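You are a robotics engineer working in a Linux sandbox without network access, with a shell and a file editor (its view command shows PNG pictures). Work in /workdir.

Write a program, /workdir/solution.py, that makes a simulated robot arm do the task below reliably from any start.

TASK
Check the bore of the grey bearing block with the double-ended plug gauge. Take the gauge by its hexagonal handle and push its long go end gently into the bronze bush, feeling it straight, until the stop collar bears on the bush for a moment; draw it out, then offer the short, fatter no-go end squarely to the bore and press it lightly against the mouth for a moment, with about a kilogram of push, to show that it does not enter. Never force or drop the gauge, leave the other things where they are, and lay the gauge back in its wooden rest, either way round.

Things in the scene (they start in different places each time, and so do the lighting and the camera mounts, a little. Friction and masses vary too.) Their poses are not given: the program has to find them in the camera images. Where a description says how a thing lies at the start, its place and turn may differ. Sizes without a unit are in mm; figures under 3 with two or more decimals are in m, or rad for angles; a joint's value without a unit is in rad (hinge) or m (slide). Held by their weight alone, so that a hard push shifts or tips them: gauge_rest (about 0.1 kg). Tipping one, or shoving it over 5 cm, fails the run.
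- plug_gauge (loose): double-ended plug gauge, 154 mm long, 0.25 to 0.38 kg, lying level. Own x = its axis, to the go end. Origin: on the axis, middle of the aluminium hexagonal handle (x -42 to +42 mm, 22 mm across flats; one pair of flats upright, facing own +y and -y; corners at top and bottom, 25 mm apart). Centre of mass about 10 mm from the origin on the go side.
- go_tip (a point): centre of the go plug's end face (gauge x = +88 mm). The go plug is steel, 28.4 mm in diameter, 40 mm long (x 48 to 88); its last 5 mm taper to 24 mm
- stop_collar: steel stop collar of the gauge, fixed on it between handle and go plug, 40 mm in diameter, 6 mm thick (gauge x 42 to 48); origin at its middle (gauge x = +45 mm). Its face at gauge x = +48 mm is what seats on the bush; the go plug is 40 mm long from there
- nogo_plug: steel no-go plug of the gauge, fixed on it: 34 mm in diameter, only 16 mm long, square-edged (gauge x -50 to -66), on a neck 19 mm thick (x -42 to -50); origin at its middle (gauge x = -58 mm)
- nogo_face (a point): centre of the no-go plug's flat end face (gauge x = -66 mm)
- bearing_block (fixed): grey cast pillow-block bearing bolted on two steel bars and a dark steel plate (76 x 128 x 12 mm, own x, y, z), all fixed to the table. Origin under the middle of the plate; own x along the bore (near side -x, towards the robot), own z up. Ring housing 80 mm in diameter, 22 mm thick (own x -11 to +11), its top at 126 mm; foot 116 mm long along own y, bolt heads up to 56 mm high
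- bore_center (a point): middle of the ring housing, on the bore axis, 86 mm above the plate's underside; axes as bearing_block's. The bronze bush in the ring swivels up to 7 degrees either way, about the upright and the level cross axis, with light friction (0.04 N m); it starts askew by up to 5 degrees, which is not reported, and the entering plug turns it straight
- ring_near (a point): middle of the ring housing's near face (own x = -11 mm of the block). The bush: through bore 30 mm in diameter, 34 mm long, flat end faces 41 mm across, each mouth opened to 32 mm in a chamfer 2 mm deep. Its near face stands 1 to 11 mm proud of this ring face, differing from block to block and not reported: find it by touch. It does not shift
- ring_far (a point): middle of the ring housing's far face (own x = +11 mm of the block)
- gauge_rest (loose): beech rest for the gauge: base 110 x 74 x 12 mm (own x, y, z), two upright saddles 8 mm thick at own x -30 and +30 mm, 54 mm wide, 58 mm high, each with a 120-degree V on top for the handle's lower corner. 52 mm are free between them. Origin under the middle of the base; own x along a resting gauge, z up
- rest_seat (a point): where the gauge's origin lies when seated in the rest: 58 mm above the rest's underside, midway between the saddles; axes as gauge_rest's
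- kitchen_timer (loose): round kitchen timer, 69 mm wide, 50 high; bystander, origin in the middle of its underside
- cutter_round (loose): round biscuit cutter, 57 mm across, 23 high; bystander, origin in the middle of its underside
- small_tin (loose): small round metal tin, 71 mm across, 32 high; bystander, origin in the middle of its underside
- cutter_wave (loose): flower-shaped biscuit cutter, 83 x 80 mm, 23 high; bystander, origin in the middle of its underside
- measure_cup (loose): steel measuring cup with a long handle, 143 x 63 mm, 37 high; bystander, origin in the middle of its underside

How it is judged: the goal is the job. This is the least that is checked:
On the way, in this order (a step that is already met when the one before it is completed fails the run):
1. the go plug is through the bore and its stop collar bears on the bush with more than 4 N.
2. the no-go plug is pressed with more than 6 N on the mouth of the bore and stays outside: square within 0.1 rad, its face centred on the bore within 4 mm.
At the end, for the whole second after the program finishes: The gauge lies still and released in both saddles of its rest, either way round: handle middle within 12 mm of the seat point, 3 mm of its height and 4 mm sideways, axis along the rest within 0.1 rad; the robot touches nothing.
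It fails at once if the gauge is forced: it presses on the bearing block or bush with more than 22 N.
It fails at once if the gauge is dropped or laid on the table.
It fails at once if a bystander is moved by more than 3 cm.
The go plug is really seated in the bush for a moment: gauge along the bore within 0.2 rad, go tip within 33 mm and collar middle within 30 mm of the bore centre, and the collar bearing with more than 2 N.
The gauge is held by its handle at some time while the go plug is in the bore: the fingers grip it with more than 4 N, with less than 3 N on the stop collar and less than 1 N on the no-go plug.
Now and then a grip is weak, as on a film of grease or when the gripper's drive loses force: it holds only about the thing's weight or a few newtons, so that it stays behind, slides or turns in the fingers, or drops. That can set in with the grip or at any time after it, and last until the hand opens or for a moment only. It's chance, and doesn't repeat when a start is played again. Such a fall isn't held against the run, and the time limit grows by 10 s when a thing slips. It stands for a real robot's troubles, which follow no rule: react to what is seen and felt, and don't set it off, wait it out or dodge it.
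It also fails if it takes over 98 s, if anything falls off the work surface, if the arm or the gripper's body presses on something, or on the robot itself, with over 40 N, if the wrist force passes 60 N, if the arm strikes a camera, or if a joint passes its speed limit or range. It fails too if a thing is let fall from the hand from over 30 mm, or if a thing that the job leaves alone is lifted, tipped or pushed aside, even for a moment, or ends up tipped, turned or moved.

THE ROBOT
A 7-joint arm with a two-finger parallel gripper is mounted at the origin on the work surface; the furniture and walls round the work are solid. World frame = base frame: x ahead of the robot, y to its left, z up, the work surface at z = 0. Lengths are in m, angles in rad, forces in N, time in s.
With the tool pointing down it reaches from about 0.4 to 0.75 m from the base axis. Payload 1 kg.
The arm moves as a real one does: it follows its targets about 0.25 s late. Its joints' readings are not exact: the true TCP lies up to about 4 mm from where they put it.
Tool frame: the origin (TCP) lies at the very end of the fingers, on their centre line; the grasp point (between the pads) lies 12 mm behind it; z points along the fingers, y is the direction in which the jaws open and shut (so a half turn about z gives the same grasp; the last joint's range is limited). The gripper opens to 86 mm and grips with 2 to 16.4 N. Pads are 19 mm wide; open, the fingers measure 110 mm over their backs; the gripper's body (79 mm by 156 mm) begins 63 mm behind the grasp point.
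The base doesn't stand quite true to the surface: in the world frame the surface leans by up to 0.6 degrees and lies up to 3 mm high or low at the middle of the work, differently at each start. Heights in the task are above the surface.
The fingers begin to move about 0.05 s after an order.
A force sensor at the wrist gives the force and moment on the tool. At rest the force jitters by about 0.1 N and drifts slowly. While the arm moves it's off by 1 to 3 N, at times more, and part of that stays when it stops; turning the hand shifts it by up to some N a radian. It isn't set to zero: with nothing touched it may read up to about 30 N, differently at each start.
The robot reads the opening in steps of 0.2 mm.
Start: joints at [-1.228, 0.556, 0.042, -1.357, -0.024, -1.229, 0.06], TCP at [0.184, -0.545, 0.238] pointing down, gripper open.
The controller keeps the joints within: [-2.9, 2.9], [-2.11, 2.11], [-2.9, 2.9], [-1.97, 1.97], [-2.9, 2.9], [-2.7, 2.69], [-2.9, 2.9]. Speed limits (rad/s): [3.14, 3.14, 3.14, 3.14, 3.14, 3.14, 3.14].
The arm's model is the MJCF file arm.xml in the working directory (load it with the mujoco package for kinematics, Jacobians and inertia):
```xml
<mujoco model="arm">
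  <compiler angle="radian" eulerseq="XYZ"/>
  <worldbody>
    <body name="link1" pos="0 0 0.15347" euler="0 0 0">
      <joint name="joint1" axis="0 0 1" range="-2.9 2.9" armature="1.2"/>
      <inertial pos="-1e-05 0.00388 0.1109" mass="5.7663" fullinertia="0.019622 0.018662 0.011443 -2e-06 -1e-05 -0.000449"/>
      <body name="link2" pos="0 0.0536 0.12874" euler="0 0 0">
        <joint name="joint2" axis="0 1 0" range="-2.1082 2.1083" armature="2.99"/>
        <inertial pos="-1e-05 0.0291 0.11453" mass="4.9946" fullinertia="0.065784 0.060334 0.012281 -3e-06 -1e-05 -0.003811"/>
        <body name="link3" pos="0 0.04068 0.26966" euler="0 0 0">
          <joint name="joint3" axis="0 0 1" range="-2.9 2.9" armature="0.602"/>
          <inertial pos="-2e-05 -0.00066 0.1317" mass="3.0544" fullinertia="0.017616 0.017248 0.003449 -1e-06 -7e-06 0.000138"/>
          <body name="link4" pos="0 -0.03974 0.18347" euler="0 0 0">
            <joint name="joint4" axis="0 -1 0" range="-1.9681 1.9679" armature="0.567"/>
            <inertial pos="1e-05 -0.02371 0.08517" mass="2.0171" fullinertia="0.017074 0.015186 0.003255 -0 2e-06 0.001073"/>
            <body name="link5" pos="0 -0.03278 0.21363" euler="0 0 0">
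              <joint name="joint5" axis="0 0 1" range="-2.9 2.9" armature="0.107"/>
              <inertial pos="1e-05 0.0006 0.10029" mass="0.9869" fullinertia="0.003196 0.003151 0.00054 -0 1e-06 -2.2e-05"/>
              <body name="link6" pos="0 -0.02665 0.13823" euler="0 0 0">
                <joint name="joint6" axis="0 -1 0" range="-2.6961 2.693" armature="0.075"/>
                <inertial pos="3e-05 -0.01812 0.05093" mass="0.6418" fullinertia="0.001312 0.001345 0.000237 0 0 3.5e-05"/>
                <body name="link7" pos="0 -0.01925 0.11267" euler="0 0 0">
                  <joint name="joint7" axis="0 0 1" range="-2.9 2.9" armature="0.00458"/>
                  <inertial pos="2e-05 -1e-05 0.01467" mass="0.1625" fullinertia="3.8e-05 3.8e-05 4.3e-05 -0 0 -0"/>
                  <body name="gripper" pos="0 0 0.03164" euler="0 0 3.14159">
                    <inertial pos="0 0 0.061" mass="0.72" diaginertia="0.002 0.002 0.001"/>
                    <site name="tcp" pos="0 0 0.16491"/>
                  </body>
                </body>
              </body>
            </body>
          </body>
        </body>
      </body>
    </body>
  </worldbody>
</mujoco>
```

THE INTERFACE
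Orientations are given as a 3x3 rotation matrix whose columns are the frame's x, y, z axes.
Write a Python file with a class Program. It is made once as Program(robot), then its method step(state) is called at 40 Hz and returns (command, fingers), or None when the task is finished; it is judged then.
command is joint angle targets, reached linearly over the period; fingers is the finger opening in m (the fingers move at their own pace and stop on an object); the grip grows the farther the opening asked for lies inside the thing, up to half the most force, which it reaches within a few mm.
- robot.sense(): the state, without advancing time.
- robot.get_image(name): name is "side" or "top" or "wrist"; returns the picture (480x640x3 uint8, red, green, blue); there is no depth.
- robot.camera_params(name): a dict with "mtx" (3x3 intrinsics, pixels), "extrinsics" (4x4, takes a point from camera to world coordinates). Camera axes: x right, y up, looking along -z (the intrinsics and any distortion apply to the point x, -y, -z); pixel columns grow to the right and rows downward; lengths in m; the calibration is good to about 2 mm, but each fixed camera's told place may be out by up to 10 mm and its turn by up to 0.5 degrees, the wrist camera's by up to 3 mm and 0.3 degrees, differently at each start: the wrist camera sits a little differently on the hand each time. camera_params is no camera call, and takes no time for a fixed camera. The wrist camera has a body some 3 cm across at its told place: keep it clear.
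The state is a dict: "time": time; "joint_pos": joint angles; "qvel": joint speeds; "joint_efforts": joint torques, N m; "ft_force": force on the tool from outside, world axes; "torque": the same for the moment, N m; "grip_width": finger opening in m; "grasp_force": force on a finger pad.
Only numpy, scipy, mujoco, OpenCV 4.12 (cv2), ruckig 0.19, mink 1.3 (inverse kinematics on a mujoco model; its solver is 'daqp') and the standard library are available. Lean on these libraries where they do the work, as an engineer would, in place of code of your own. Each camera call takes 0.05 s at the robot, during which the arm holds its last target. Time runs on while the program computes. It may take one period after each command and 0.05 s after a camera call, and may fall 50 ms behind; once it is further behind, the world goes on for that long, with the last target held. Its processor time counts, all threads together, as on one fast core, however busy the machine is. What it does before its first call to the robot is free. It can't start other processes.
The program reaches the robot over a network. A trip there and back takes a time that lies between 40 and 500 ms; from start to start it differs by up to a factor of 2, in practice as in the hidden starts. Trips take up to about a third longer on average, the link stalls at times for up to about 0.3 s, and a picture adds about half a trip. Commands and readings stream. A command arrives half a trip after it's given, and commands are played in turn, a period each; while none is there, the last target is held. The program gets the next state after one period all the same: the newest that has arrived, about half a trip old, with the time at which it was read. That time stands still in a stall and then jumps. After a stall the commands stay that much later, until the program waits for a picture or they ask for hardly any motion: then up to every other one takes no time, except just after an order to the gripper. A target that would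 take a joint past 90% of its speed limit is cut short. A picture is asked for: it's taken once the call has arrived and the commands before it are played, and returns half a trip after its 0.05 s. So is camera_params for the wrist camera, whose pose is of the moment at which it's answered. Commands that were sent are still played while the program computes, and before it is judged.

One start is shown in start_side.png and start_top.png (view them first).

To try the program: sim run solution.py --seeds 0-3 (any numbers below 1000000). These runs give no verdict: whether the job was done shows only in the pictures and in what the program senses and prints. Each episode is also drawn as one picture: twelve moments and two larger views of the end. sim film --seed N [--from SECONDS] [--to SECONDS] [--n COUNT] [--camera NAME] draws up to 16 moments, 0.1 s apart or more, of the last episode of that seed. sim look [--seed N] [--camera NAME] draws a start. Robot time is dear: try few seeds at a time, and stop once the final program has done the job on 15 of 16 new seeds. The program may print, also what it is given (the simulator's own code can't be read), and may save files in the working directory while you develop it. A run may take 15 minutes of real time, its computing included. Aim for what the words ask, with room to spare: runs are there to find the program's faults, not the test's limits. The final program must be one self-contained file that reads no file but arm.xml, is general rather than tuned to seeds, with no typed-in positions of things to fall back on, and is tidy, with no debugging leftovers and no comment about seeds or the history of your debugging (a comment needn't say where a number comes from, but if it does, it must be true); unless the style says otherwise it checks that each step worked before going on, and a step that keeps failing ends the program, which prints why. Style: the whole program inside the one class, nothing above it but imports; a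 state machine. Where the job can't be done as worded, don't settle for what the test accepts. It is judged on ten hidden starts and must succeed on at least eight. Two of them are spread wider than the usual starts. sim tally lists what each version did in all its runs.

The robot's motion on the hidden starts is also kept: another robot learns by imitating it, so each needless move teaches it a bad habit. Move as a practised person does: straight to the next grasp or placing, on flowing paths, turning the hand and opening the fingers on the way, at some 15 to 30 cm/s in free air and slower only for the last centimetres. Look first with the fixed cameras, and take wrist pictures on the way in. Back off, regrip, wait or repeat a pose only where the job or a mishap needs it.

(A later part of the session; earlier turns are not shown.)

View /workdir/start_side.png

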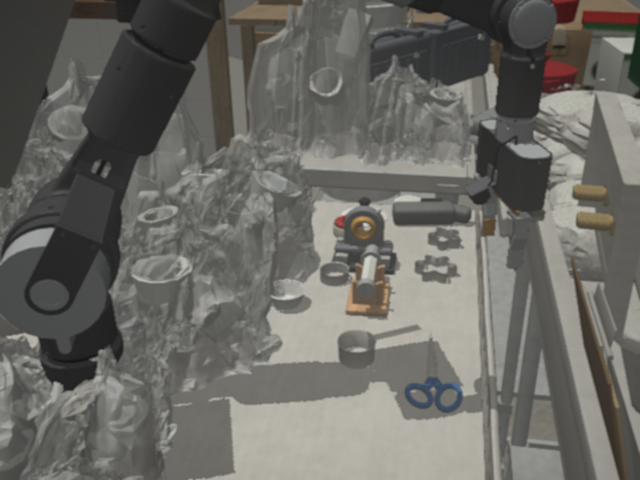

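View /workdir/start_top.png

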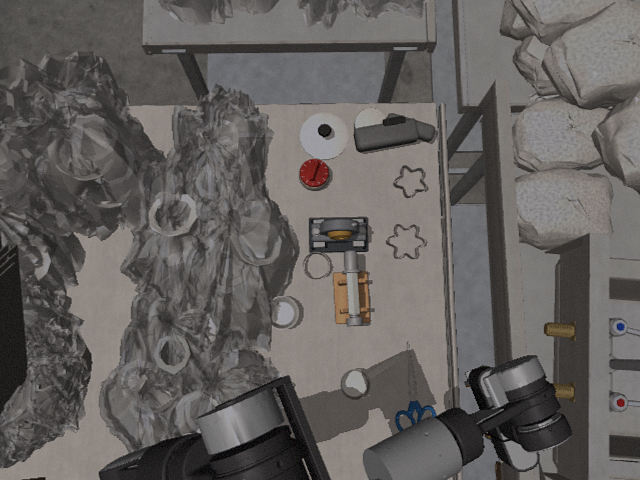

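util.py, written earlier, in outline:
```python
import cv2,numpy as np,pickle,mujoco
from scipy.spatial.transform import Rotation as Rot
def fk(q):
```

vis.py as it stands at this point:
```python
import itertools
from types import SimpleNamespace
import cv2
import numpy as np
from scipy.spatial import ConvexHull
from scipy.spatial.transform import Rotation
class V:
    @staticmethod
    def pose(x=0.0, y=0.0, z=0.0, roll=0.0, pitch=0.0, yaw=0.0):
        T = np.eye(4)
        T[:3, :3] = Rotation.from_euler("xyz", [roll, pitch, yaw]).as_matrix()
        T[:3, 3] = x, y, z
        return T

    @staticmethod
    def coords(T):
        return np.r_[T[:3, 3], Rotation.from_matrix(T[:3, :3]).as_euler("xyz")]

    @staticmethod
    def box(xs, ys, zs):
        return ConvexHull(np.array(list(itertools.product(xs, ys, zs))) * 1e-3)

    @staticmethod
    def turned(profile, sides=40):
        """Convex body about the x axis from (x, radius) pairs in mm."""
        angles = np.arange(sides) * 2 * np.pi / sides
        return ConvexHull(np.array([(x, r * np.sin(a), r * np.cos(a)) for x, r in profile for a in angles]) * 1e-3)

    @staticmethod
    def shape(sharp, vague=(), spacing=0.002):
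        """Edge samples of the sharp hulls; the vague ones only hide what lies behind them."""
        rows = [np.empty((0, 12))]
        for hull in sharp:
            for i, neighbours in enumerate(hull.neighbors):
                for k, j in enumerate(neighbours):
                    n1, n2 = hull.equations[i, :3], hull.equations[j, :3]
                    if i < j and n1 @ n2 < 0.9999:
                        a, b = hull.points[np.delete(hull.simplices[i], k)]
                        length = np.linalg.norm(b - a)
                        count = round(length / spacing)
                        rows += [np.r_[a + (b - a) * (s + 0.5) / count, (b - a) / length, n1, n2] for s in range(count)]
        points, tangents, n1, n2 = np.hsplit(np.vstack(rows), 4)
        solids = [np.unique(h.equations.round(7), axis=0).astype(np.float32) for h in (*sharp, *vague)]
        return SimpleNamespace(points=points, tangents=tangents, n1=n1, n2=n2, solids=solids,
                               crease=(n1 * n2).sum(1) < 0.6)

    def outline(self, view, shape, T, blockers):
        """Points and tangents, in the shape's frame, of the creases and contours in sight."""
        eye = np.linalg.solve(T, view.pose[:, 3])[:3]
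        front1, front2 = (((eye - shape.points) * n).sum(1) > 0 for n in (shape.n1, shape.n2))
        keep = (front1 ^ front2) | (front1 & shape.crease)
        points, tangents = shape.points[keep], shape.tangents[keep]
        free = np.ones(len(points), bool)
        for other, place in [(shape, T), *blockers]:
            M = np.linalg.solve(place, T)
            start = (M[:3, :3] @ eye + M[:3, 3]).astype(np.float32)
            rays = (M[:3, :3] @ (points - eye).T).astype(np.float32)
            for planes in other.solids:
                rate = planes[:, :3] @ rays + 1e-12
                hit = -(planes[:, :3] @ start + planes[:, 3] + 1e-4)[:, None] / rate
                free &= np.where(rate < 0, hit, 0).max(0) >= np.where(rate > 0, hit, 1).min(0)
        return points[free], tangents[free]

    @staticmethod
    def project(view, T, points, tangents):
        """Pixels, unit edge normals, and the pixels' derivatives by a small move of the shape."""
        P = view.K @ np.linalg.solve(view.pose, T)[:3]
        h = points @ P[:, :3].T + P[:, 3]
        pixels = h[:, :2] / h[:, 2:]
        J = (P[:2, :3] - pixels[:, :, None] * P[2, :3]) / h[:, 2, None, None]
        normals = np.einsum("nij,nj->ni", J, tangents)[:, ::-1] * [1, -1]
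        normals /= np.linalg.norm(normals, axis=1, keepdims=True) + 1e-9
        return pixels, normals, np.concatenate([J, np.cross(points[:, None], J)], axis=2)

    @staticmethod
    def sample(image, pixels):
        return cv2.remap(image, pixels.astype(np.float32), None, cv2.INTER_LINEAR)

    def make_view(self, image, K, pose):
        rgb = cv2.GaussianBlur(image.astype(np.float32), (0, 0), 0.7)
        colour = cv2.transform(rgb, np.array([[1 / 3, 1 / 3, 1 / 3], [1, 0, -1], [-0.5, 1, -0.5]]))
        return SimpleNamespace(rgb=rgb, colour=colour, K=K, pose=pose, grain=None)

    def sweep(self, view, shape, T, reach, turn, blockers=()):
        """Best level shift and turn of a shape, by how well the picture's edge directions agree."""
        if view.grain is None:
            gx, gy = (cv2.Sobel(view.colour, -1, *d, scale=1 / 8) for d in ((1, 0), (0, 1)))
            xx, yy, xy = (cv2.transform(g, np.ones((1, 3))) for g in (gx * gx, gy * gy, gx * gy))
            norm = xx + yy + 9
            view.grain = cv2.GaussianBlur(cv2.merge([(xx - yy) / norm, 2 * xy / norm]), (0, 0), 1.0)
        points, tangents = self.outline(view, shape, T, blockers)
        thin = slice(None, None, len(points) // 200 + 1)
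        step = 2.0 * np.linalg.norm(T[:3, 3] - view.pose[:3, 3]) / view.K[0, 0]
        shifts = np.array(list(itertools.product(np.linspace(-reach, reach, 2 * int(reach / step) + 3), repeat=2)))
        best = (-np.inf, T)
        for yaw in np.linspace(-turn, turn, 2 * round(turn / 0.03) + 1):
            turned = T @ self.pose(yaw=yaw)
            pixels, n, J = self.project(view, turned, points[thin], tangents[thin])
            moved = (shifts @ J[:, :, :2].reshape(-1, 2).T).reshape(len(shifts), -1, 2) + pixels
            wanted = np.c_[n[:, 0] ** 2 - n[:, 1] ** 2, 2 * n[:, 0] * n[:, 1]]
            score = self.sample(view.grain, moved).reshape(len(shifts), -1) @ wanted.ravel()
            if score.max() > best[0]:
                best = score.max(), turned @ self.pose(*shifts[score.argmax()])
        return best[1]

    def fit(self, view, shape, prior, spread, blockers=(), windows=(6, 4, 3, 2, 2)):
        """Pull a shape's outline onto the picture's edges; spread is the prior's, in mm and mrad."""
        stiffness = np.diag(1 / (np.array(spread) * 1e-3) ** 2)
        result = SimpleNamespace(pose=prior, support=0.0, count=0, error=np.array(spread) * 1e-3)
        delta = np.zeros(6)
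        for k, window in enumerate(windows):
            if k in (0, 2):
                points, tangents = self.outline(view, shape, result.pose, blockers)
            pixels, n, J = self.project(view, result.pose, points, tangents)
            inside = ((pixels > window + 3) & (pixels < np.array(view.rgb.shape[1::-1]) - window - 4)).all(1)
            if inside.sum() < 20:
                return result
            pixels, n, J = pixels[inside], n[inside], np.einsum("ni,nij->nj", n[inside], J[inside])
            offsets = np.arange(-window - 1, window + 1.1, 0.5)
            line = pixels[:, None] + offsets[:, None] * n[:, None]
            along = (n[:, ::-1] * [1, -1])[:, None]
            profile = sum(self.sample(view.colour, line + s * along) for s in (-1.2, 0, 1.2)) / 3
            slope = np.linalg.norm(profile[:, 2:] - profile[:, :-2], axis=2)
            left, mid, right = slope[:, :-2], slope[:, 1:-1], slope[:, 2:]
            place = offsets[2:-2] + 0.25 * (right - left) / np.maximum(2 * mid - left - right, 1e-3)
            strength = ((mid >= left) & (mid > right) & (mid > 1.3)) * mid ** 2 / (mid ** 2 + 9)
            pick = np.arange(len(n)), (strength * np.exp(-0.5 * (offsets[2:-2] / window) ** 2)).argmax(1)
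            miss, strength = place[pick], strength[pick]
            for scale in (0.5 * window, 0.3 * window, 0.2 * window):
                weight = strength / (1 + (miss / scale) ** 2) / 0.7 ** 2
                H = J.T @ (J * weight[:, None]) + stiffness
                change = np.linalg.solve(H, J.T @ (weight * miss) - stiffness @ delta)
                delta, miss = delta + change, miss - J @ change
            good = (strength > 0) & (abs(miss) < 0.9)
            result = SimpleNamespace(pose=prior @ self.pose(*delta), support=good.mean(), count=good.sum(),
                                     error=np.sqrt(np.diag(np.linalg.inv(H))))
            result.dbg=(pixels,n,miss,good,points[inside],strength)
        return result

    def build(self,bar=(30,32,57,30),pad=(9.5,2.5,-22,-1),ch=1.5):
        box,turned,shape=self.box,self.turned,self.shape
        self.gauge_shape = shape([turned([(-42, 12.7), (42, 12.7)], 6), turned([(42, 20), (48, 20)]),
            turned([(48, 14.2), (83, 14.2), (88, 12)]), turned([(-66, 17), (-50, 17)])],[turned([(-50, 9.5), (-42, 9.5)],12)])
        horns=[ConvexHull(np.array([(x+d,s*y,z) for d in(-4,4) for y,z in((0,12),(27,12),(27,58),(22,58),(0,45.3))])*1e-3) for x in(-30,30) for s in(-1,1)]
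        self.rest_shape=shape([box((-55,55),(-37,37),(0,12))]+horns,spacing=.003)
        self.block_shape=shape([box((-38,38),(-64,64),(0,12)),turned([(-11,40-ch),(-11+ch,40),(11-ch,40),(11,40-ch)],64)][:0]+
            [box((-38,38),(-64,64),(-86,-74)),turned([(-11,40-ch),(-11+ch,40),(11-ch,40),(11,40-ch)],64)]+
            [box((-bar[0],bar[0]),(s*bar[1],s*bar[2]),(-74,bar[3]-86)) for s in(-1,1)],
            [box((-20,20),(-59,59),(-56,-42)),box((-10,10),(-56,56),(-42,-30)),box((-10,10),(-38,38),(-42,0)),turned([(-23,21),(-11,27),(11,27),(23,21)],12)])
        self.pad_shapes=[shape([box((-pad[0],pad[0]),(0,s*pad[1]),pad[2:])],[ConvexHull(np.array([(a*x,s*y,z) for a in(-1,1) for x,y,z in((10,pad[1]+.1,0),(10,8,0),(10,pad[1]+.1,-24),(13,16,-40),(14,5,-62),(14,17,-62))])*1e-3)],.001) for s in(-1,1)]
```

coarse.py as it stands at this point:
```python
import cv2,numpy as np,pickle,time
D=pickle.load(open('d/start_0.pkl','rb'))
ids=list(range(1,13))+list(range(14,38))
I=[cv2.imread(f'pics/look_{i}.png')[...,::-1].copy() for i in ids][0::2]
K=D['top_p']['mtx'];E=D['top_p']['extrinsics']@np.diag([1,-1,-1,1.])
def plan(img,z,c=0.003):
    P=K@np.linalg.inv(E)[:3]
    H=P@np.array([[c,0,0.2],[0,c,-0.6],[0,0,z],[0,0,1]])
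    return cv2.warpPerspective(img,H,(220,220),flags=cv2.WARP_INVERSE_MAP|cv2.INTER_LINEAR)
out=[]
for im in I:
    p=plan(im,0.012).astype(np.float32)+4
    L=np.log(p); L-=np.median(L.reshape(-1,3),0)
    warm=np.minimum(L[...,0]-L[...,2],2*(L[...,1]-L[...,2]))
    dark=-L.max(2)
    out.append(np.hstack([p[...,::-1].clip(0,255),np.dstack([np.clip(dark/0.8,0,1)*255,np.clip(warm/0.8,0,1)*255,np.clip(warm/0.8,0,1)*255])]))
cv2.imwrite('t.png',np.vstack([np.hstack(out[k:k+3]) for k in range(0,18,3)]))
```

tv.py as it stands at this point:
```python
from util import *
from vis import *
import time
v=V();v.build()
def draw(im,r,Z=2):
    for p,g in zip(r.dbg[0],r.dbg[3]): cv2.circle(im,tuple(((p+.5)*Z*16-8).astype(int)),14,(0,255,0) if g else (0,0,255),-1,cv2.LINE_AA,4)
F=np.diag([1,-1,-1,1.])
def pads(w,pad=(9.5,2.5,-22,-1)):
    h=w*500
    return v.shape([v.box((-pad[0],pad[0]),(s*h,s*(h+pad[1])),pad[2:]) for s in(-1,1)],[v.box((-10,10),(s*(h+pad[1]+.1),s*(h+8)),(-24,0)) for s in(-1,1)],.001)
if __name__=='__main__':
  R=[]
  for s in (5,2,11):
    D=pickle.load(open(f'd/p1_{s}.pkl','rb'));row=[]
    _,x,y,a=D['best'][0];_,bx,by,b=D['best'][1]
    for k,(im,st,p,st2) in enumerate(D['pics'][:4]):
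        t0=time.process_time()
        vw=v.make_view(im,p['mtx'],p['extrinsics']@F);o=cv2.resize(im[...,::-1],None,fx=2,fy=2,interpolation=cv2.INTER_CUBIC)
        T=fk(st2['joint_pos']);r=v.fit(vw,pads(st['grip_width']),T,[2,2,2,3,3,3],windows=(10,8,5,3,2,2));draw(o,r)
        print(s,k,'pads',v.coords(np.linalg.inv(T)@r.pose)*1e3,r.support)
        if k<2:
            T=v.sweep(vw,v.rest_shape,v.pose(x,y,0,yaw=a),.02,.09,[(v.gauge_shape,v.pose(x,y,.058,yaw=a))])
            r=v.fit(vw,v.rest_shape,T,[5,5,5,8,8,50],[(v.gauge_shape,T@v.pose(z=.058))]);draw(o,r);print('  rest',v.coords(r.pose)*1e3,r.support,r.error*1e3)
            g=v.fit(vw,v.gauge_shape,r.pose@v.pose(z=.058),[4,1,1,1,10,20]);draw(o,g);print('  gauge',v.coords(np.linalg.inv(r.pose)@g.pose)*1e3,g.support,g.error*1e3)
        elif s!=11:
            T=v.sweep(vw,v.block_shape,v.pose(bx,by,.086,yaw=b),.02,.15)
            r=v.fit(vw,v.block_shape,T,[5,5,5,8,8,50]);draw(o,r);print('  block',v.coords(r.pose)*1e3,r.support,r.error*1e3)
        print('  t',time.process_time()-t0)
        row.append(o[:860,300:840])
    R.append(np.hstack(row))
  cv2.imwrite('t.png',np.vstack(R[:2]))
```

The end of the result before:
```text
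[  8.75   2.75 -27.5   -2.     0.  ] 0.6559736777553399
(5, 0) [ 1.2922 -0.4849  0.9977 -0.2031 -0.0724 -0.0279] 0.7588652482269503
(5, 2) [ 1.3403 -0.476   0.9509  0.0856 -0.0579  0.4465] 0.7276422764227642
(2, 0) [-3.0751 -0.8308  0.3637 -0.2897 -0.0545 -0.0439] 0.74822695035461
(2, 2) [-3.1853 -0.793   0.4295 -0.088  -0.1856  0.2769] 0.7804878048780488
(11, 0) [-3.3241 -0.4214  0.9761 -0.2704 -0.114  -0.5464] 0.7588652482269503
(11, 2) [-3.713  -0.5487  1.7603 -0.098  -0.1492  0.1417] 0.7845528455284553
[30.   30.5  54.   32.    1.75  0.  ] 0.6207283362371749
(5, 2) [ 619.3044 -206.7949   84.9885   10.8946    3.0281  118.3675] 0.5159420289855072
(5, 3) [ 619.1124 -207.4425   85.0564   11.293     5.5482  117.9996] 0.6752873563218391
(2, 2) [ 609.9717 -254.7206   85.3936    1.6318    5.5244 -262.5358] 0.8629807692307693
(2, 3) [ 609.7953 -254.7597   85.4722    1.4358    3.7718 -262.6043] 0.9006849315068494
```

```bash
cd /workdir; cat > solution.py <<'E'
import itertools
from collections import Counter, deque
from types import SimpleNamespace

import cv2
import mink
import mujoco
import numpy as np
import ruckig
from scipy.spatial import ConvexHull
from scipy.spatial.transform import Rotation


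class Program:
    """Checks a bearing's bore with a double-ended plug gauge.

    A state machine: each state is a generator that yields once per control period and returns the next state.
    Poses are 4x4 matrices. The hand frame lies at the grasp point, x along the tool's x and z back up the
    fingers; the block's frame lies at the bore centre. Shapes are drawn in mm, all else is in m, rad, N and s.
    """

    DT = 0.025
    GO_TIP, COLLAR, BALANCE, NOGO_FACE = 0.088, 0.048, 0.010, -0.066   # along the gauge
    FACE_NEAREST, FACE_FARTHEST = -0.022, -0.012                       # the bush's face along the bore
    SEAT_HEIGHT, BORE_HEIGHT = 0.058, 0.086
    OPEN, SHUT = 0.048, 0.0
    GO_PUSH, NOGO_PUSH = 8.0, 10.0
    WRIST_RANGE = 2.8
    TRIES = 4

    def __init__(self, robot):
        self.robot = robot
        self.model = mujoco.MjModel.from_xml_path("arm.xml")
        self.commanded, self.measured = mink.Configuration(self.model), mink.Configuration(self.model)
        self.tool_task = mink.FrameTask("tcp", "site", position_cost=1.0, orientation_cost=0.3)
        self.elbow_task = mink.PostureTask(self.model, cost=0.02 * np.eye(7)[2])
        self.limits = [mink.ConfigurationLimit(self.model, gain=0.3, min_distance_from_limits=0.03),
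                       mink.VelocityLimit(self.model, {f"joint{i + 1}": 2.4 for i in range(7)})]
        self.tool_in_hand = self.pose(z=-0.012, roll=np.pi)
        self.build_shapes()

        self.reading = None
        self.forces = deque(maxlen=8)
        self.goal = None            # x, y, z, roll, pitch, yaw of the hand, and the elbow's swing (joint 3)
        self.strokes = []           # moves still under way towards the goal
        self.fingers = self.OPEN
        self.lens = self.mount = None
        self.rest = self.block = self.gauge = None
        self.grip = None            # the gauge in the hand frame
        self.mouth = None           # the bush's face, as felt with the collar
        self.go_done = self.nogo_done = False
        self.setbacks = Counter()
        self.state = self.survey
        self.running = self.state()

    def step(self, state):
        self.reading = state
        self.forces.append(state["ft_force"])
        while self.state is not None:
            try:
                next(self.running)
                return self.joint_targets(), self.fingers
            except StopIteration as finished:
                self.state = finished.value
                self.running = self.state and self.state()
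        return None

    def retry(self, why, state):
        """Go on with the given state, unless the same thing keeps going wrong."""
        self.setbacks[why] += 1
        print(f"{self.reading['time']:.1f} s: {why}")
        return None

    # ------------------------------------------------------------------ states

    def survey(self):
        """Find the rest and the block roughly with the top camera."""
        top = self.fixed_view("top")
        wrist = self.robot.camera_params("wrist")
        self.reading = self.robot.sense()
        self.lens, self.mount = wrist["mtx"], np.linalg.solve(self.hand(), self.optical(wrist))
        self.commanded.update(self.reading["joint_pos"])
        self.goal = np.r_[self.coords(self.hand()), self.reading["joint_pos"][2]]
        self.rest, self.block = self.locate_from_above(top)
        yield
        return self.approach

    def approach(self):
        """Come in over the gauge and measure it with the wrist camera."""
        yield from self.move(self.rest @ self.pose(z=0.12))
        yield from self.settle()
        view = self.wrist_view()
        self.calibrate(view)
        seat = self.pose(z=self.SEAT_HEIGHT)
        rough = self.sweep(view, self.loaded_rest_shape, self.turns(self.rest, 0.09), self.grid(0.026, 0.026, 0, 0.0015))
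        rest = self.fit(view, self.rest_shape, rough, [5, 5, 5, 6, 6, 50], [(self.gauge_shape, rough @ seat)])
        rough = self.sweep(view, self.gauge_shape, [rest.pose @ seat], self.grid(0.012, 0, 0, 0.001))
        gauge = self.fit(view, self.gauge_shape, rough, [3, 1, 1, 1, 6, 20])
        self.block[:2, 3] += rest.pose[:2, 3] - self.rest[:2, 3]
        self.rest, self.gauge = rest.pose, gauge.pose
        return self.grasp

    def grasp(self):
        """Take the handle at the gauge's centre of mass."""
        target = self.upright(self.gauge @ self.pose(x=self.BALANCE))
        yield from self.move(target @ self.pose(z=0.028), overlap=0.3)
        yield from self.move(target, speed=0.08)
        yield from self.settle(0.0015)
        self.fingers = self.SHUT
        yield from self.wait(1.5, self.holding)
        yield from self.wait(0.15)
        if not self.holding():
            return self.retry("the fingers missed the handle", self.approach)
        x, _, z, _, pitch, _ = self.coords(np.linalg.solve(self.hand(), self.gauge))
        self.grip = self.pose(x=x, z=z, pitch=pitch)
        return self.offer_go

    def offer_go(self):
        """Carry the gauge to the front of the block and measure both there."""
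        yield from self.move(self.pose(z=0.045) @ self.aim(), overlap=0.25)
        yield from self.move(self.hand_for(self.block @ self.pose(x=-0.040 - self.GO_TIP, z=0.017)))
        yield from self.settle()
        view = self.wrist_view()
        self.measure_grip(view)
        held = [(self.gauge_shape, view.hand @ self.grip)]
        rough = self.sweep(view, self.block_shape, self.turns(self.block, 0.15), self.grid(0.012, 0.012, 0, 0.001), held)
        block = self.fit(view, self.block_shape, rough, [5, 5, 4, 6, 6, 50], held)
        self.block = self.upright(block.pose)
        return self.insert_go

    def insert_go(self):
        """Feel the go plug into the bush until the collar bears."""
        yield from self.move(self.hand_for(self.block @ self.pose(x=self.FACE_NEAREST - 0.003 - self.GO_TIP)), speed=0.1)
        yield from self.settle()
        yield from self.wait(0.2)
        ok = yield from self.push(self.block, self.COLLAR, self.FACE_NEAREST - 0.002, self.FACE_FARTHEST + 0.004, self.GO_PUSH, 0.015)
        self.measure_grip(self.wrist_view())
        self.mouth = self.block.copy()
        self.mouth[:, 3] = self.hand() @ self.grip @ [self.COLLAR, 0, 0, 1]
        print("go", ok, np.linalg.solve(self.block, self.mouth)[:3, 3] * 1e3)
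        return self.withdraw

    def withdraw(self):
        yield from self.move(self.pose(*(-0.056 * self.block[:3, 0])) @ self.aim(), speed=0.06, overlap=0.1)
        return self.offer_nogo

    def offer_nogo(self):
        yield from self.move(self.hand_for(self.mouth @ self.pose(x=self.NOGO_FACE - 0.015, yaw=np.pi)))
        yield from self.settle()
        self.measure_grip(self.wrist_view())
        yield from self.move(self.hand_for(self.mouth @ self.pose(x=self.NOGO_FACE - 0.005, yaw=np.pi)))
        yield from self.settle()
        yield from self.wait(0.2)
        ok = yield from self.push(self.mouth, self.NOGO_FACE, -0.004, 0.006, self.NOGO_PUSH, 0.01)
        self.measure_grip(self.wrist_view())
        print("nogo", ok, np.linalg.solve(self.mouth, self.hand() @ self.grip @ [self.NOGO_FACE, 0, 0, 1])[:3] * 1e3)
        yield from self.move(self.pose(*(-0.02 * self.block[:3, 0])) @ self.aim(), overlap=0.2)
        return self.lay_back

    def lay_back(self):
        seat = self.rest @ self.pose(z=self.SEAT_HEIGHT, yaw=np.pi)
        yield from self.move(self.hand_for(self.pose(z=0.04) @ seat), overlap=0.25)
        yield from self.move(self.hand_for(self.pose(z=0.004) @ seat), speed=0.1)
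        yield from self.settle()
        yield from self.wait(0.2)
        ok = yield from self.push(seat @ self.pose(pitch=np.pi / 2), 0.0, -0.004, 0.004, 3.5, 0.01)
        print("lay", ok, self.coords(np.linalg.solve(seat, self.hand() @ self.grip)) * 1e3)
        self.fingers = self.OPEN
        yield from self.wait(1.0, lambda: self.reading["grip_width"] > 0.03)
        yield from self.move(self.pose(z=0.06) @ self.aim())
        yield from self.settle()
        view = self.wrist_view()
        self.fit(view, self.rest_shape, self.rest, [5, 5, 5, 6, 6, 50], [(self.gauge_shape, seat)])
        self.fit(view, self.gauge_shape, seat, [3, 2, 2, 1, 20, 20])
        return None

    # ------------------------------------------------------------------ touch

    def force(self, samples=3):
        return np.mean(list(self.forces)[-samples:], axis=0)

    def holding(self):
        return 0.018 < self.reading["grip_width"] < 0.027 and self.reading["grasp_force"] > 0.5

    def push(self, frame, station, first, last, wanted, speed):
        zero, held = self.force(8), 0.0
        for _ in range(round(14 / self.DT)):
            load = frame[:3, :3].T @ (self.force() - zero)
            ahead, depth = (np.linalg.solve(frame, T @ self.grip @ [station, 0, 0, 1])[0] for T in (self.aim(), self.hand()))
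            pace = np.clip((first - ahead) * 4, 0.003, speed)
            velocity = np.r_[pace * np.clip(1 + load[0] / wanted, -1, 1), 0.0003 * (load[1:] - np.clip(load[1:], -0.7, 0.7))]
            if load[0] < -2:
                velocity[0] = (wanted + load[0]) * 0.0002
            self.goal[:3] += frame[:3, :3] @ velocity * self.DT
            held = held + self.DT if -load[0] > 0.85 * wanted else 0.0
            if held > 0.6:
                return True
            if depth > last:
                return False
            yield
        return False

    # ------------------------------------------------------------------ motion

    @staticmethod
    def pose(x=0.0, y=0.0, z=0.0, roll=0.0, pitch=0.0, yaw=0.0):
        T = np.eye(4)
        T[:3, :3] = Rotation.from_euler("xyz", [roll, pitch, yaw]).as_matrix()
        T[:3, 3] = x, y, z
        return T

    @staticmethod
    def coords(T):
        return np.r_[T[:3, 3], Rotation.from_matrix(T[:3, :3]).as_euler("xyz")]

    def upright(self, T):
        """The same place and x axis, without roll."""
        return self.pose(*(self.coords(T) * [1, 1, 1, 0, 1, 1]))

    def hand(self):
        """Where the joints' readings put the hand."""
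        self.measured.update(self.reading["joint_pos"])
        return self.measured.get_transform_frame_to_world("tcp", "site").as_matrix() @ np.linalg.inv(self.tool_in_hand)

    def aim(self):
        """Where the hand is bound for."""
        return self.pose(*self.goal[:6])

    def hand_for(self, gauge):
        return self.upright(gauge) @ np.linalg.inv(self.grip)

    def wrist_angle(self, target):
        """About where the last joint stands for a hand pose, with the elbow upright."""
        angle = np.arctan2(target[1, 3], target[0, 3]) - np.arctan2(target[1, 0], target[0, 0])
        return (angle + np.pi) % (2 * np.pi) - np.pi

    def goal_for(self, target):
        """Coordinates of a hand pose; the elbow swings out where the last joint's range would not do."""
        goal, wrist = self.coords(target), self.wrist_angle(target)
        goal[5] = np.arctan2(goal[1], goal[0]) - wrist
        return np.r_[goal, 1.5 * (np.clip(wrist, -self.WRIST_RANGE, self.WRIST_RANGE) - wrist)]

    def move(self, target, speed=0.25, overlap=0.0):
        """A straight stroke. Returns `overlap` seconds early, so that the next stroke rounds the corner."""
        change = self.goal_for(target) - self.goal
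        extent = np.array([[np.linalg.norm(change[:3])], [np.linalg.norm(change[3:])]]) + 1e-4
        bounds = (np.array([[speed, 0.8, 6.0], [1.8, 4.0, 25.0]]) / extent).min(0)
        request, profile = ruckig.InputParameter(1), ruckig.Trajectory(1)
        request.current_position, request.target_position = [1.0], [0.0]
        request.max_velocity, request.max_acceleration, request.max_jerk = ([b] for b in bounds)
        ruckig.Ruckig(1).calculate(request, profile)
        stroke = SimpleNamespace(change=change, profile=profile, time=0.0)
        self.goal = self.goal + change
        self.strokes.append(stroke)
        while stroke.time < profile.duration - overlap:
            yield

    def wait(self, seconds, until=lambda: False):
        for _ in range(round(seconds / self.DT)):
            if until():
                return
            yield

    def settle(self, tolerance=0.002):
        """Let the lagging arm catch up."""
        def arrived():
            error = self.coords(np.linalg.solve(self.aim(), self.hand()))
            return np.linalg.norm(error * [1, 1, 1, 0.1, 0.1, 0.1]) < tolerance
        yield from self.wait(1.5, arrived)

    def joint_targets(self):
        now = self.goal.copy()
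        for stroke in self.strokes:
            stroke.time += self.DT
            now -= stroke.change * stroke.profile.at_time(min(stroke.time, stroke.profile.duration))[0][0]
        self.strokes = [s for s in self.strokes if s.time < s.profile.duration]
        self.tool_task.set_target(mink.SE3.from_matrix(self.pose(*now[:6]) @ self.tool_in_hand))
        self.elbow_task.set_target(now[6] * np.eye(7)[2])
        for _ in range(2):
            velocity = mink.solve_ik(self.commanded, [self.tool_task, self.elbow_task], self.DT / 2, "daqp",
                                     damping=1e-5, limits=self.limits)
            self.commanded.integrate_inplace(velocity, self.DT / 2)
        return self.commanded.q.copy()

    # ------------------------------------------------------------------ finding things

    @staticmethod
    def optical(params):
        """Camera pose with y down and z along the line of sight."""
        return params["extrinsics"] @ np.diag([1.0, -1.0, -1.0, 1.0])

    @staticmethod
    def make_view(image, K, pose):
        rgb = cv2.GaussianBlur(image.astype(np.float32), (0, 0), 0.7)
        colour = cv2.transform(rgb, np.array([[1 / 3, 1 / 3, 1 / 3], [1, 0, -1], [-0.5, 1, -0.5]]))
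        gx, gy = (cv2.Sobel(colour, -1, *order, scale=1 / 8) for order in ((1, 0), (0, 1)))
        xx, yy, xy = (cv2.transform(g, np.ones((1, 3))) for g in (gx * gx, gy * gy, gx * gy))
        norm = xx + yy + 9
        grain = cv2.GaussianBlur(cv2.merge([(xx - yy) / norm, 2 * xy / norm]), (0, 0), 1.0)
        return SimpleNamespace(rgb=rgb, colour=colour, grain=grain, K=K, pose=pose, hand=None, blockers=[])

    def fixed_view(self, name):
        params = self.robot.camera_params(name)
        return self.make_view(self.robot.get_image(name), params["mtx"], self.optical(params))

    def wrist_view(self):
        image = self.robot.get_image("wrist")
        self.reading = self.robot.sense()
        hand, half = self.hand(), self.reading["grip_width"] / 2
        view = self.make_view(image, self.lens, hand @ self.mount)
        view.hand = hand
        view.blockers = [(self.palm_shape, hand), (self.finger_shape, hand @ self.pose(y=half)),
                         (self.finger_shape, hand @ self.pose(y=-half, yaw=np.pi))]
        return view

    def calibrate(self, view):
        """Correct the wrist camera's place on the hand from where it sees the finger pads."""
        half = 500 * self.reading["grip_width"]
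        pads = self.shape([self.box((-8.75, 8.75), (s * half, s * (half + 2.75)), (-10.5, 15)) for s in (-1, 1)])
        rough = self.sweep(view, pads, [view.hand], self.grid(0.004, 0.004, 0.003, 0.001))
        found = self.fit(view, pads, rough, [2, 2, 2, 1, 1, 1], windows=(3, 2, 2))
        shift = np.linalg.solve(view.hand, found.pose)[:3, 3]
        if found.support > 0.55 and np.linalg.norm(shift) < 0.006:
            self.mount = self.pose(*-shift) @ self.mount
            view.pose = view.hand @ self.mount

    def locate_from_above(self, view):
        """The rest by its two strips of wood beside the gauge, the block by its bronze over a dark plate."""
        cell, corner, size = 0.003, np.array([0.15, -0.7]), (240, 300)

        def plan(height):
            ground = np.array([[cell, 0, corner[0]], [0, cell, corner[1]], [0, 0, height], [0, 0, 1]])
            warp = view.K @ np.linalg.solve(view.pose, ground)[:3]
            light = np.log(cv2.warpPerspective(view.rgb, warp, size, flags=cv2.WARP_INVERSE_MAP | cv2.INTER_LINEAR) + 8)
            r, g, b = cv2.split(light - np.median(light[::4, ::4], axis=(0, 1)))
            amber = (np.minimum(r - b, 2 * (g - b)) > 0.33) & (r - g < 1.6 * (g - b))
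            return amber.astype(np.float32), np.clip(-np.maximum(r, b) / 0.6, 0, 1)

        (wood, dark), (bronze, _) = plan(0.012), plan(self.BORE_HEIGHT)
        rows, columns = np.mgrid[-32:33, -32:33] * cell

        def best(score, height):
            found = []
            for yaw in np.radians(np.arange(-60, 61, 8)):
                x, y = columns * np.cos(yaw) + rows * np.sin(yaw), rows * np.cos(yaw) - columns * np.sin(yaw)
                _, value, _, place = cv2.minMaxLoc(score(lambda a, b, at=0: np.float32((abs(x - at) < a) & (abs(y) < b))))
                found.append((value, *(corner + cell * np.array(place)), yaw))
            value, x, y, yaw = max(found)
            return self.pose(x, y, height, yaw=yaw) if value > 60 else None

        def rest_score(patch):
            return cv2.filter2D(wood, -1, 2 * (patch(0.055, 0.037) - patch(0.055, 0.012)) - patch(0.065, 0.047))

        def block_score(patch):
            bush = cv2.filter2D(bronze, -1, 2 * patch(0.012, 0.026, -0.015) - patch(0.03, 0.05, -0.02))
            return cv2.filter2D(dark, -1, 2 * patch(0.038, 0.064) - patch(0.048, 0.074)) * np.clip(bush / 20, 0, 1)

        rest = best(rest_score, 0.0)
        if rest is None:
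            return None, None
        cv2.circle(bronze, tuple(int(c) for c in (rest[:2, 3] - corner) / cell), round(0.07 / cell), 0, -1)
        block = best(block_score, self.BORE_HEIGHT)
        if block is None:
            return None, None
        return (self.sweep(view, self.loaded_rest_shape, self.turns(rest, 0.12), self.grid(0.006, 0.006, 0, 0.002)),
                self.sweep(view, self.block_shape, self.turns(block, 0.45), self.grid(0.012, 0.024, 0, 0.002)))

    def measure_grip(self, view):
        """See how the gauge now lies in the fingers."""
        spread = [3, 0.3, 1.5, 1, 30, 3]
        found = self.fit(view, self.gauge_shape, view.hand @ self.grip, spread)
        if found.support > 0.55:
            self.grip = np.linalg.solve(view.hand, found.pose)

    # ------------------------------------------------------------------ matching shapes to pictures

    @staticmethod
    def hull(corners):
        return ConvexHull(np.array(list(corners)) * 1e-3)

    def box(self, xs, ys, zs):
        return self.hull(itertools.product(xs, ys, zs))

    def turned(self, profile, sides=40):
        """Convex body about the x axis, from (x, radius) pairs."""
        angles = np.arange(sides) * 2 * np.pi / sides
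        return self.hull((x, r * np.sin(a), r * np.cos(a)) for x, r in profile for a in angles)

    def build_shapes(self):
        box, turned, sides = self.box, self.turned, (-1, 1)
        gauge = [turned([(-42, 12.7), (42, 12.7)], 6), turned([(42, 20), (48, 20)]),
                 turned([(48, 14.2), (83, 14.2), (88, 12)]), turned([(-66, 17), (-50, 17)])]
        half_saddle = (0, 12), (27, 12), (27, 58), (22, 58), (0, 45.3)
        rest = [box((-54.6, 54.6), (-36.6, 36.6), (0, 12))]
        rest += [self.hull((x + dx, s * y, z) for dx in (-4, 4) for y, z in half_saddle) for x in (-30, 30) for s in sides]
        self.gauge_shape = self.shape(gauge, [turned([(-50, 9.5), (-42, 9.5)], 12)])
        self.rest_shape = self.shape(rest, spacing=0.003)
        self.loaded_rest_shape = self.shape(rest + [ConvexHull(h.points + [0, 0, self.SEAT_HEIGHT]) for h in gauge],
                                            spacing=0.003)
        self.block_shape = self.shape(
            [box((-38, 38), (-64, 64), (-86, -74)), turned([(-11, 38.25), (-9.25, 40), (9.25, 40), (11, 38.25)], 64),
             *(box((-30, 30), (30.5 * s, 54 * s), (-74, -54)) for s in sides)],
            [box((-20, 20), (-59, 59), (-54, -42)), box((-10, 10), (-56, 56), (-42, -30)),
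             box((-10, 10), (-38, 38), (-42, 0)), turned([(-23, 21), (-11, 27), (11, 27), (23, 21)], 12)], 0.003)
        self.palm_shape = self.shape([], [box((-40, 40), (-78, 78), (70, 120)), box((-16, 16), (-78, 78), (48, 70))])
        sections = (10, 3, -12), (10, 8, -12), (10, 3, 15), (13, 16, 28), (14, 5, 50), (14, 17, 50)
        self.finger_shape = self.shape([], [self.hull((s * x, y, z) for s in sides for x, y, z in sections)])

    @staticmethod
    def shape(sharp, vague=(), spacing=0.002):
        """Samples along the edges of the sharp hulls; the vague ones only hide what lies behind them."""
        rows = [np.empty((0, 12))]
        for hull in sharp:
            for (i, k), j in np.ndenumerate(hull.neighbors):
                n1, n2 = hull.equations[i, :3], hull.equations[j, :3]
                if i < j and n1 @ n2 < 0.9999:
                    a, b = hull.points[np.delete(hull.simplices[i], k)]
                    length = np.linalg.norm(b - a)
                    points = np.linspace(a, b, 2 * round(length / spacing) + 1)[1::2]
                    rows.append(np.hstack([points, np.tile(np.r_[(b - a) / length, n1, n2], (len(points), 1))]))
        points, tangents, n1, n2 = np.hsplit(np.vstack(rows), 4)
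        solids = [np.unique(h.equations.round(7), axis=0).astype(np.float32) for h in (*sharp, *vague)]
        return SimpleNamespace(points=points, tangents=tangents, n1=n1, n2=n2, solids=solids,
                               crease=(n1 * n2).sum(1) < 0.6)

    @staticmethod
    def outline(view, shape, T, blockers):
        """Points and tangents, in the shape's frame, of the creases and contours in sight."""
        eye = np.linalg.solve(T, view.pose[:, 3])[:3]
        front1, front2 = (((eye - shape.points) * n).sum(1) > 0 for n in (shape.n1, shape.n2))
        keep = (front1 ^ front2) | (front1 & shape.crease)
        points, tangents = shape.points[keep], shape.tangents[keep]
        free = np.ones(len(points), bool)
        for other, place in [(shape, T), *blockers, *view.blockers]:
            M = np.linalg.solve(place, T)
            start, rays = np.float32(M[:3, :3] @ eye + M[:3, 3]), np.float32(M[:3, :3] @ (points - eye).T)
            for planes in other.solids:
                rate = planes[:, :3] @ rays + 1e-12
                hit = -(planes[:, :3] @ start + planes[:, 3] + 1e-4)[:, None] / rate
                free &= np.where(rate < 0, hit, 0).max(0) >= np.where(rate > 0, hit, 1).min(0)
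        return points[free], tangents[free]

    @staticmethod
    def project(view, T, points, tangents):
        """Pixels, unit edge normals, and the pixels' derivatives by a small move of the shape."""
        P = view.K @ np.linalg.solve(view.pose, T)[:3]
        h = points @ P[:, :3].T + P[:, 3]
        pixels = h[:, :2] / h[:, 2:]
        J = (P[:2, :3] - pixels[:, :, None] * P[2, :3]) / h[:, 2, None, None]
        normals = np.einsum("nij,nj->ni", J, tangents)[:, ::-1] * [1, -1]
        normals /= np.linalg.norm(normals, axis=1, keepdims=True) + 1e-9
        return pixels, normals, np.concatenate([J, np.cross(points[:, None], J)], axis=2)

    @staticmethod
    def sample(image, pixels):
        return cv2.remap(image, np.float32(pixels), None, cv2.INTER_LINEAR)

    @staticmethod
    def grid(x, y, z, step):
        axes = (np.arange(-round(reach / step), round(reach / step) + 1) * step for reach in (x, y, z))
        return np.float32(np.stack(np.meshgrid(*axes), -1).reshape(-1, 3))

    def turns(self, T, reach, step=0.03):
        return [T @ self.pose(yaw=yaw) for yaw in self.grid(reach, 0, 0, step)[:, 0]]

    def sweep(self, view, shape, poses, shifts, blockers=()):
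        """Of all the poses under all the shifts, the one whose edges run most like the picture's."""
        best, best_score = poses[len(poses) // 2], -np.inf
        points, tangents = self.outline(view, shape, best, blockers)
        thin = slice(None, None, len(points) // 200 + 1)
        for T in poses if len(points) else ():
            pixels, n, J = (np.float32(a) for a in self.project(view, T, points[thin], tangents[thin]))
            moved = shifts @ J[:, :, :3].reshape(-1, 3).T + pixels.ravel()
            wanted = np.c_[n[:, 0] ** 2 - n[:, 1] ** 2, 2 * n[:, 0] * n[:, 1]].ravel()
            scores = self.sample(view.grain, moved.reshape(len(shifts), -1, 2)).reshape(moved.shape) @ wanted
            if scores.max() > best_score:
                best, best_score = T @ self.pose(*shifts[scores.argmax()]), scores.max()
        return best

    def fit(self, view, shape, prior, spread, blockers=(), windows=(6, 4, 3, 2, 2)):
        """Pull a shape's outline onto the picture's edges; spread is the prior's, in mm and mrad.

        Returns the pose, and as its support the share of the outline that has found an edge.
        """
        stiffness = np.diag(1 / (np.array(spread) * 1e-3) ** 2)
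        result, delta = SimpleNamespace(pose=prior, support=0.0), np.zeros(6)
        for k, window in enumerate(windows):
            if k in (0, 2):
                points, tangents = self.outline(view, shape, result.pose, blockers)
            pixels, n, J = self.project(view, result.pose, points, tangents)
            inside = ((pixels > window + 3) & (pixels < np.array(view.rgb.shape[1::-1]) - window - 4)).all(1)
            if inside.sum() < 40:
                return SimpleNamespace(pose=prior, support=0.0)
            J = np.einsum("ni,nij->nj", n[inside], J[inside])
            miss, strength = self.nearest_edges(view, pixels[inside], n[inside], window)
            for scale in (0.5 * window, 0.3 * window, 0.2 * window):
                weight = strength / (1 + (miss / scale) ** 2)
                change = np.linalg.solve(J.T @ (J * weight[:, None]) + stiffness, J.T @ (weight * miss) - stiffness @ delta)
                delta, miss = delta + change, miss - J @ change
            result = SimpleNamespace(pose=prior @ self.pose(*delta), support=np.mean((strength > 0) & (abs(miss) < 0.9)))
        return result

    def nearest_edges(self, view, pixels, normals, window):
        """Distance in pixels along each normal to the likeliest edge, and that edge's strength from 0 to 1."""
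        offsets = np.arange(-window - 1, window + 1.1, 0.5)
        line = pixels[:, None] + offsets[:, None] * normals[:, None]
        along = (normals[:, ::-1] * [1, -1])[:, None]
        profile = sum(self.sample(view.colour, line + s * along) for s in (-1.2, 0, 1.2)) / 3
        slope = np.linalg.norm(profile[:, 2:] - profile[:, :-2], axis=2)
        left, mid, right = slope[:, :-2], slope[:, 1:-1], slope[:, 2:]
        place = offsets[2:-2] + np.clip(0.25 * (right - left) / np.maximum(2 * mid - left - right, 1e-3), -0.25, 0.25)
        strength = ((mid >= left) & (mid > right) & (mid > 1.3)) * mid ** 2 / (mid ** 2 + 9)
        pick = np.arange(len(pixels)), (strength * np.exp(-0.5 * (offsets[2:-2] / window) ** 2)).argmax(1)
        return place[pick], strength[pick]
E
cat > wrap.txt <<'E'

import pickle, traceback
Base=Program
class Program(Base):
    def __init__(s,robot):
        s.D=dict(log=[],views=[],fits=[],marks=[]); s._last=None
        np.set_printoptions(precision=1,suppress=True,linewidth=170)
        Base.__init__(s,robot)
    def make_view(s,image,K,pose):
        v=Base.make_view(image,K,pose); v.id=len(s.D['views']); s.D['views'].append(dict(im=image,K=K,pose=pose,st=dict(s.reading),state=s.state.__name__,grip=s.grip)); return v
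    def fit(s,view,shape,prior,spread,blockers=(),**k):
        r=Base.fit(s,view,shape,prior,spread,blockers,**k)
        name=next((n for n,x in vars(s).items() if x is shape),'pads')
        s.D['fits'].append((view.id,name,r.pose,r.support,view.pose,view.hand)); return r
    def step(s,st):
        try: out=Base.step(s,st)
        except Exception: print(traceback.format_exc()); out=None
        ch=s.running is not s._last
        if ch and s.state: s.D['marks'].append((st['time'],s.state.__name__)); s._last=s.running
        if out is not None: s.D['log'].append((dict(st),out[0],out[1]))
        if not hasattr(s,'f'):
            n='d/r_%d.pkl'%int(abs(s.D['views'][0]['pose'][0,3])*1e7); print('FILE',n); s.f=open(n,'wb'); s.n={k:0 for k in s.D}
        pickle.dump(({k:s.D[k][s.n[k]:] for k in s.D},s.block),s.f); s.f.flush(); s.n={k:len(s.D[k]) for k in s.D}
        return out
E
cat > go.sh <<'E'
cat ${2:-solution.py} wrap.txt $3 > dev.py
sim run dev.py --seeds $1 | tee out.txt | grep -v -e FILE -e printed:
python - <<'P'
import re,os
for l in open('out.txt'):
    m=re.match(r'seed (\d+):',l)
    if m:s=m[1]
    m=re.search(r'FILE (\S+)',l)
    if m:os.replace(m[1],f'd/s{s}.pkl')
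P
E
cat > an.py <<'E'
import sys
from util import *
from solution import Program
P=Program(None)
np.set_printoptions(precision=1)
def load(s):
    D=dict(log=[],views=[],fits=[],marks=[]);f=open(f'd/s{s}.pkl','rb')
    while True:
        try:c,b=pickle.load(f)
        except Exception:break
        for k in c:D[k]+=c[k]
        D['block']=b
    return D
def overlay(D,i,fits=None):
    v=D['views'][i];o=v['im'][...,::-1].copy()
    for j,name,T,sup,cp,hand in (D['fits'] if fits is None else fits):
        if j==i and name!='pads':
            vw=P.make_view(v['im'],v['K'],cp);px=P.project(vw,T,*P.outline(vw,getattr(P,name),T,[]))[0]
            for p in px.round().astype(int):
                if 0<=p[0]<640 and 0<=p[1]<480:o[p[1],p[0]]=(0,255,0)
    cv2.putText(o,'%d %s %.1f'%(i,v['state'],v['st']['time']),(5,470),0,.6,(0,255,255));return o
def tile(I,n=3):
    I=I+[I[0]*0]*(-len(I)%n);return np.vstack([np.hstack(I[k:k+n]) for k in range(0,len(I),n)])
if __name__=='__main__':
    D=load(sys.argv[1]);L=D['log']
    if len(sys.argv)>2:L=[l for l in L if float(sys.argv[2])<l[0]['time']<float(sys.argv[3])]
    for j,name,T,sup,cp,hand in D['fits']:
        print(j,D['views'][j]['state'],name,'%.2f'%sup,P.coords(T)*1e3,'' if hand is None else P.coords(np.linalg.solve(hand,T))*1e3)
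    B=D['block'];t=np.array([l[0]['time'] for l in L]);Bi=np.linalg.inv(B)
    X=np.array([(Bi@fk(l[0]['joint_pos'])@[0,0,-.012,1])[:3] for l in L])*1e3;C=np.array([(Bi@fk(l[1])@[0,0,-.012,1])[:3] for l in L])*1e3
    f0=D['log'][0][0]
    cv2.imwrite('t.png',plot(t,[('x',np.c_[X[:,0],C[:,0]].clip(-135,0)),('yz',np.c_[X[:,1:],C[:,1:]].clip(-5,5)),('err',(X-C).clip(-4,4)),('F',[(l[0]['ft_force']-f0['ft_force'])@B[:3,:3] for l in L]),('M',[(l[0]['torque']-f0['torque'])@B[:3,:3] for l in L]),('grip',[[min(l[0]['grip_width']*1e3,30),l[0]['grasp_force']] for l in L])],marks=D['marks']))
    cv2.imwrite('s.png',tile([overlay(D,i) for i in range(len(D['views']))]))
E
cat > tc.py <<'E'
from an import *
import time
D=pickle.load(open('d/start_0.pkl','rb'))
ids=(list(range(1,13))+list(range(14,38)))[0::2]+list(range(38,int(sys.argv[1])))
O=[]
for i in ids:
    im=cv2.imread(f'pics/look_{i}.png')[...,::-1].copy();t0=time.process_time()
    vw=P.make_view(im,D['top_p']['mtx'],P.optical(D['top_p']));r,b=P.locate_from_above(vw)
    if r is None:print(i,'none');O.append(im[120:380,220:450,::-1]);continue
    print(i,P.coords(r)[[0,1,5]]*1e3,P.coords(b)[[0,1,5]]*1e3,'%.2f'%(time.process_time()-t0))
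    O.append(overlay(dict(views=[dict(im=im,K=vw.K,state='',st={'time':0})]),0,[(0,'loaded_rest_shape',r,0,vw.pose,0),(0,'block_shape',b,0,vw.pose,0)])[120:380,220:450])
cv2.imwrite('t.png',cv2.resize(tile(O[int(sys.argv[2]):],6),None,fx=1.4,fy=1.4))
E
OMP_NUM_THREADS=1 OPENBLAS_NUM_THREADS=1 python tc.py 38 0
```

View /workdir/t.png

```text
1 [ 414.  -370.    -9.8] [ 571.3 -271.5  289.1] 0.25
3 [ 534.  -310.   -39.8] [ 656.5 -224.3  289.1] 0.22
5 [ 403.1 -324.5 -239.4] [ 637.7 -236.2 -209.4] 0.23
7 [ 453.  -246.    -9.8] [ 615.  -304.   209.4] 0.22
9 [ 471.6 -273.7 -179.4] [ 622.9 -208.5 -239.4] 0.22
11 [ 492.  -277.   209.4] [ 627.7 -187.5  119.4] 0.25
14 [ 460.8 -246.2  -99.8] [ 215.6 -682.4  347.9] 0.22
16 [ 444.9 -201.3  179.4] [ 622.  -181.5 -129.8] 0.22
18 [ 440.9 -258.   -39.8] [ 599.  -207.6  209.4] 0.21
20 [ 461.5 -311.1  239.4] [ 622.  -370.3  -69.8] 0.21
22 [ 465.  -335.   -20.2] [ 595.9 -309.5  239.4] 0.20
24 [ 402.  -268.   239.4] [ 583.5 -188.5 -319.1] 0.21
26 [ 520.5 -264.4 -239.4] [ 210.2 -677.7  338.7] 0.21
28 [ 496.6 -304.7  179.4] [ 649.9 -330.5  269.4] 0.24
30 [ 377.8 -299.   119.4] [ 594.  -316.   239.4] 0.21
32 [ 454.7 -284.9  209.4] [ 587.  -337.2  -99.8] 0.20
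34 [ 433.7 -389.9  209.4] [ 512.  -238.2  -99.8] 0.23
36 [ 467.9 -338.    69.8] [ 630.9 -273.3  -69.8] 0.22
```

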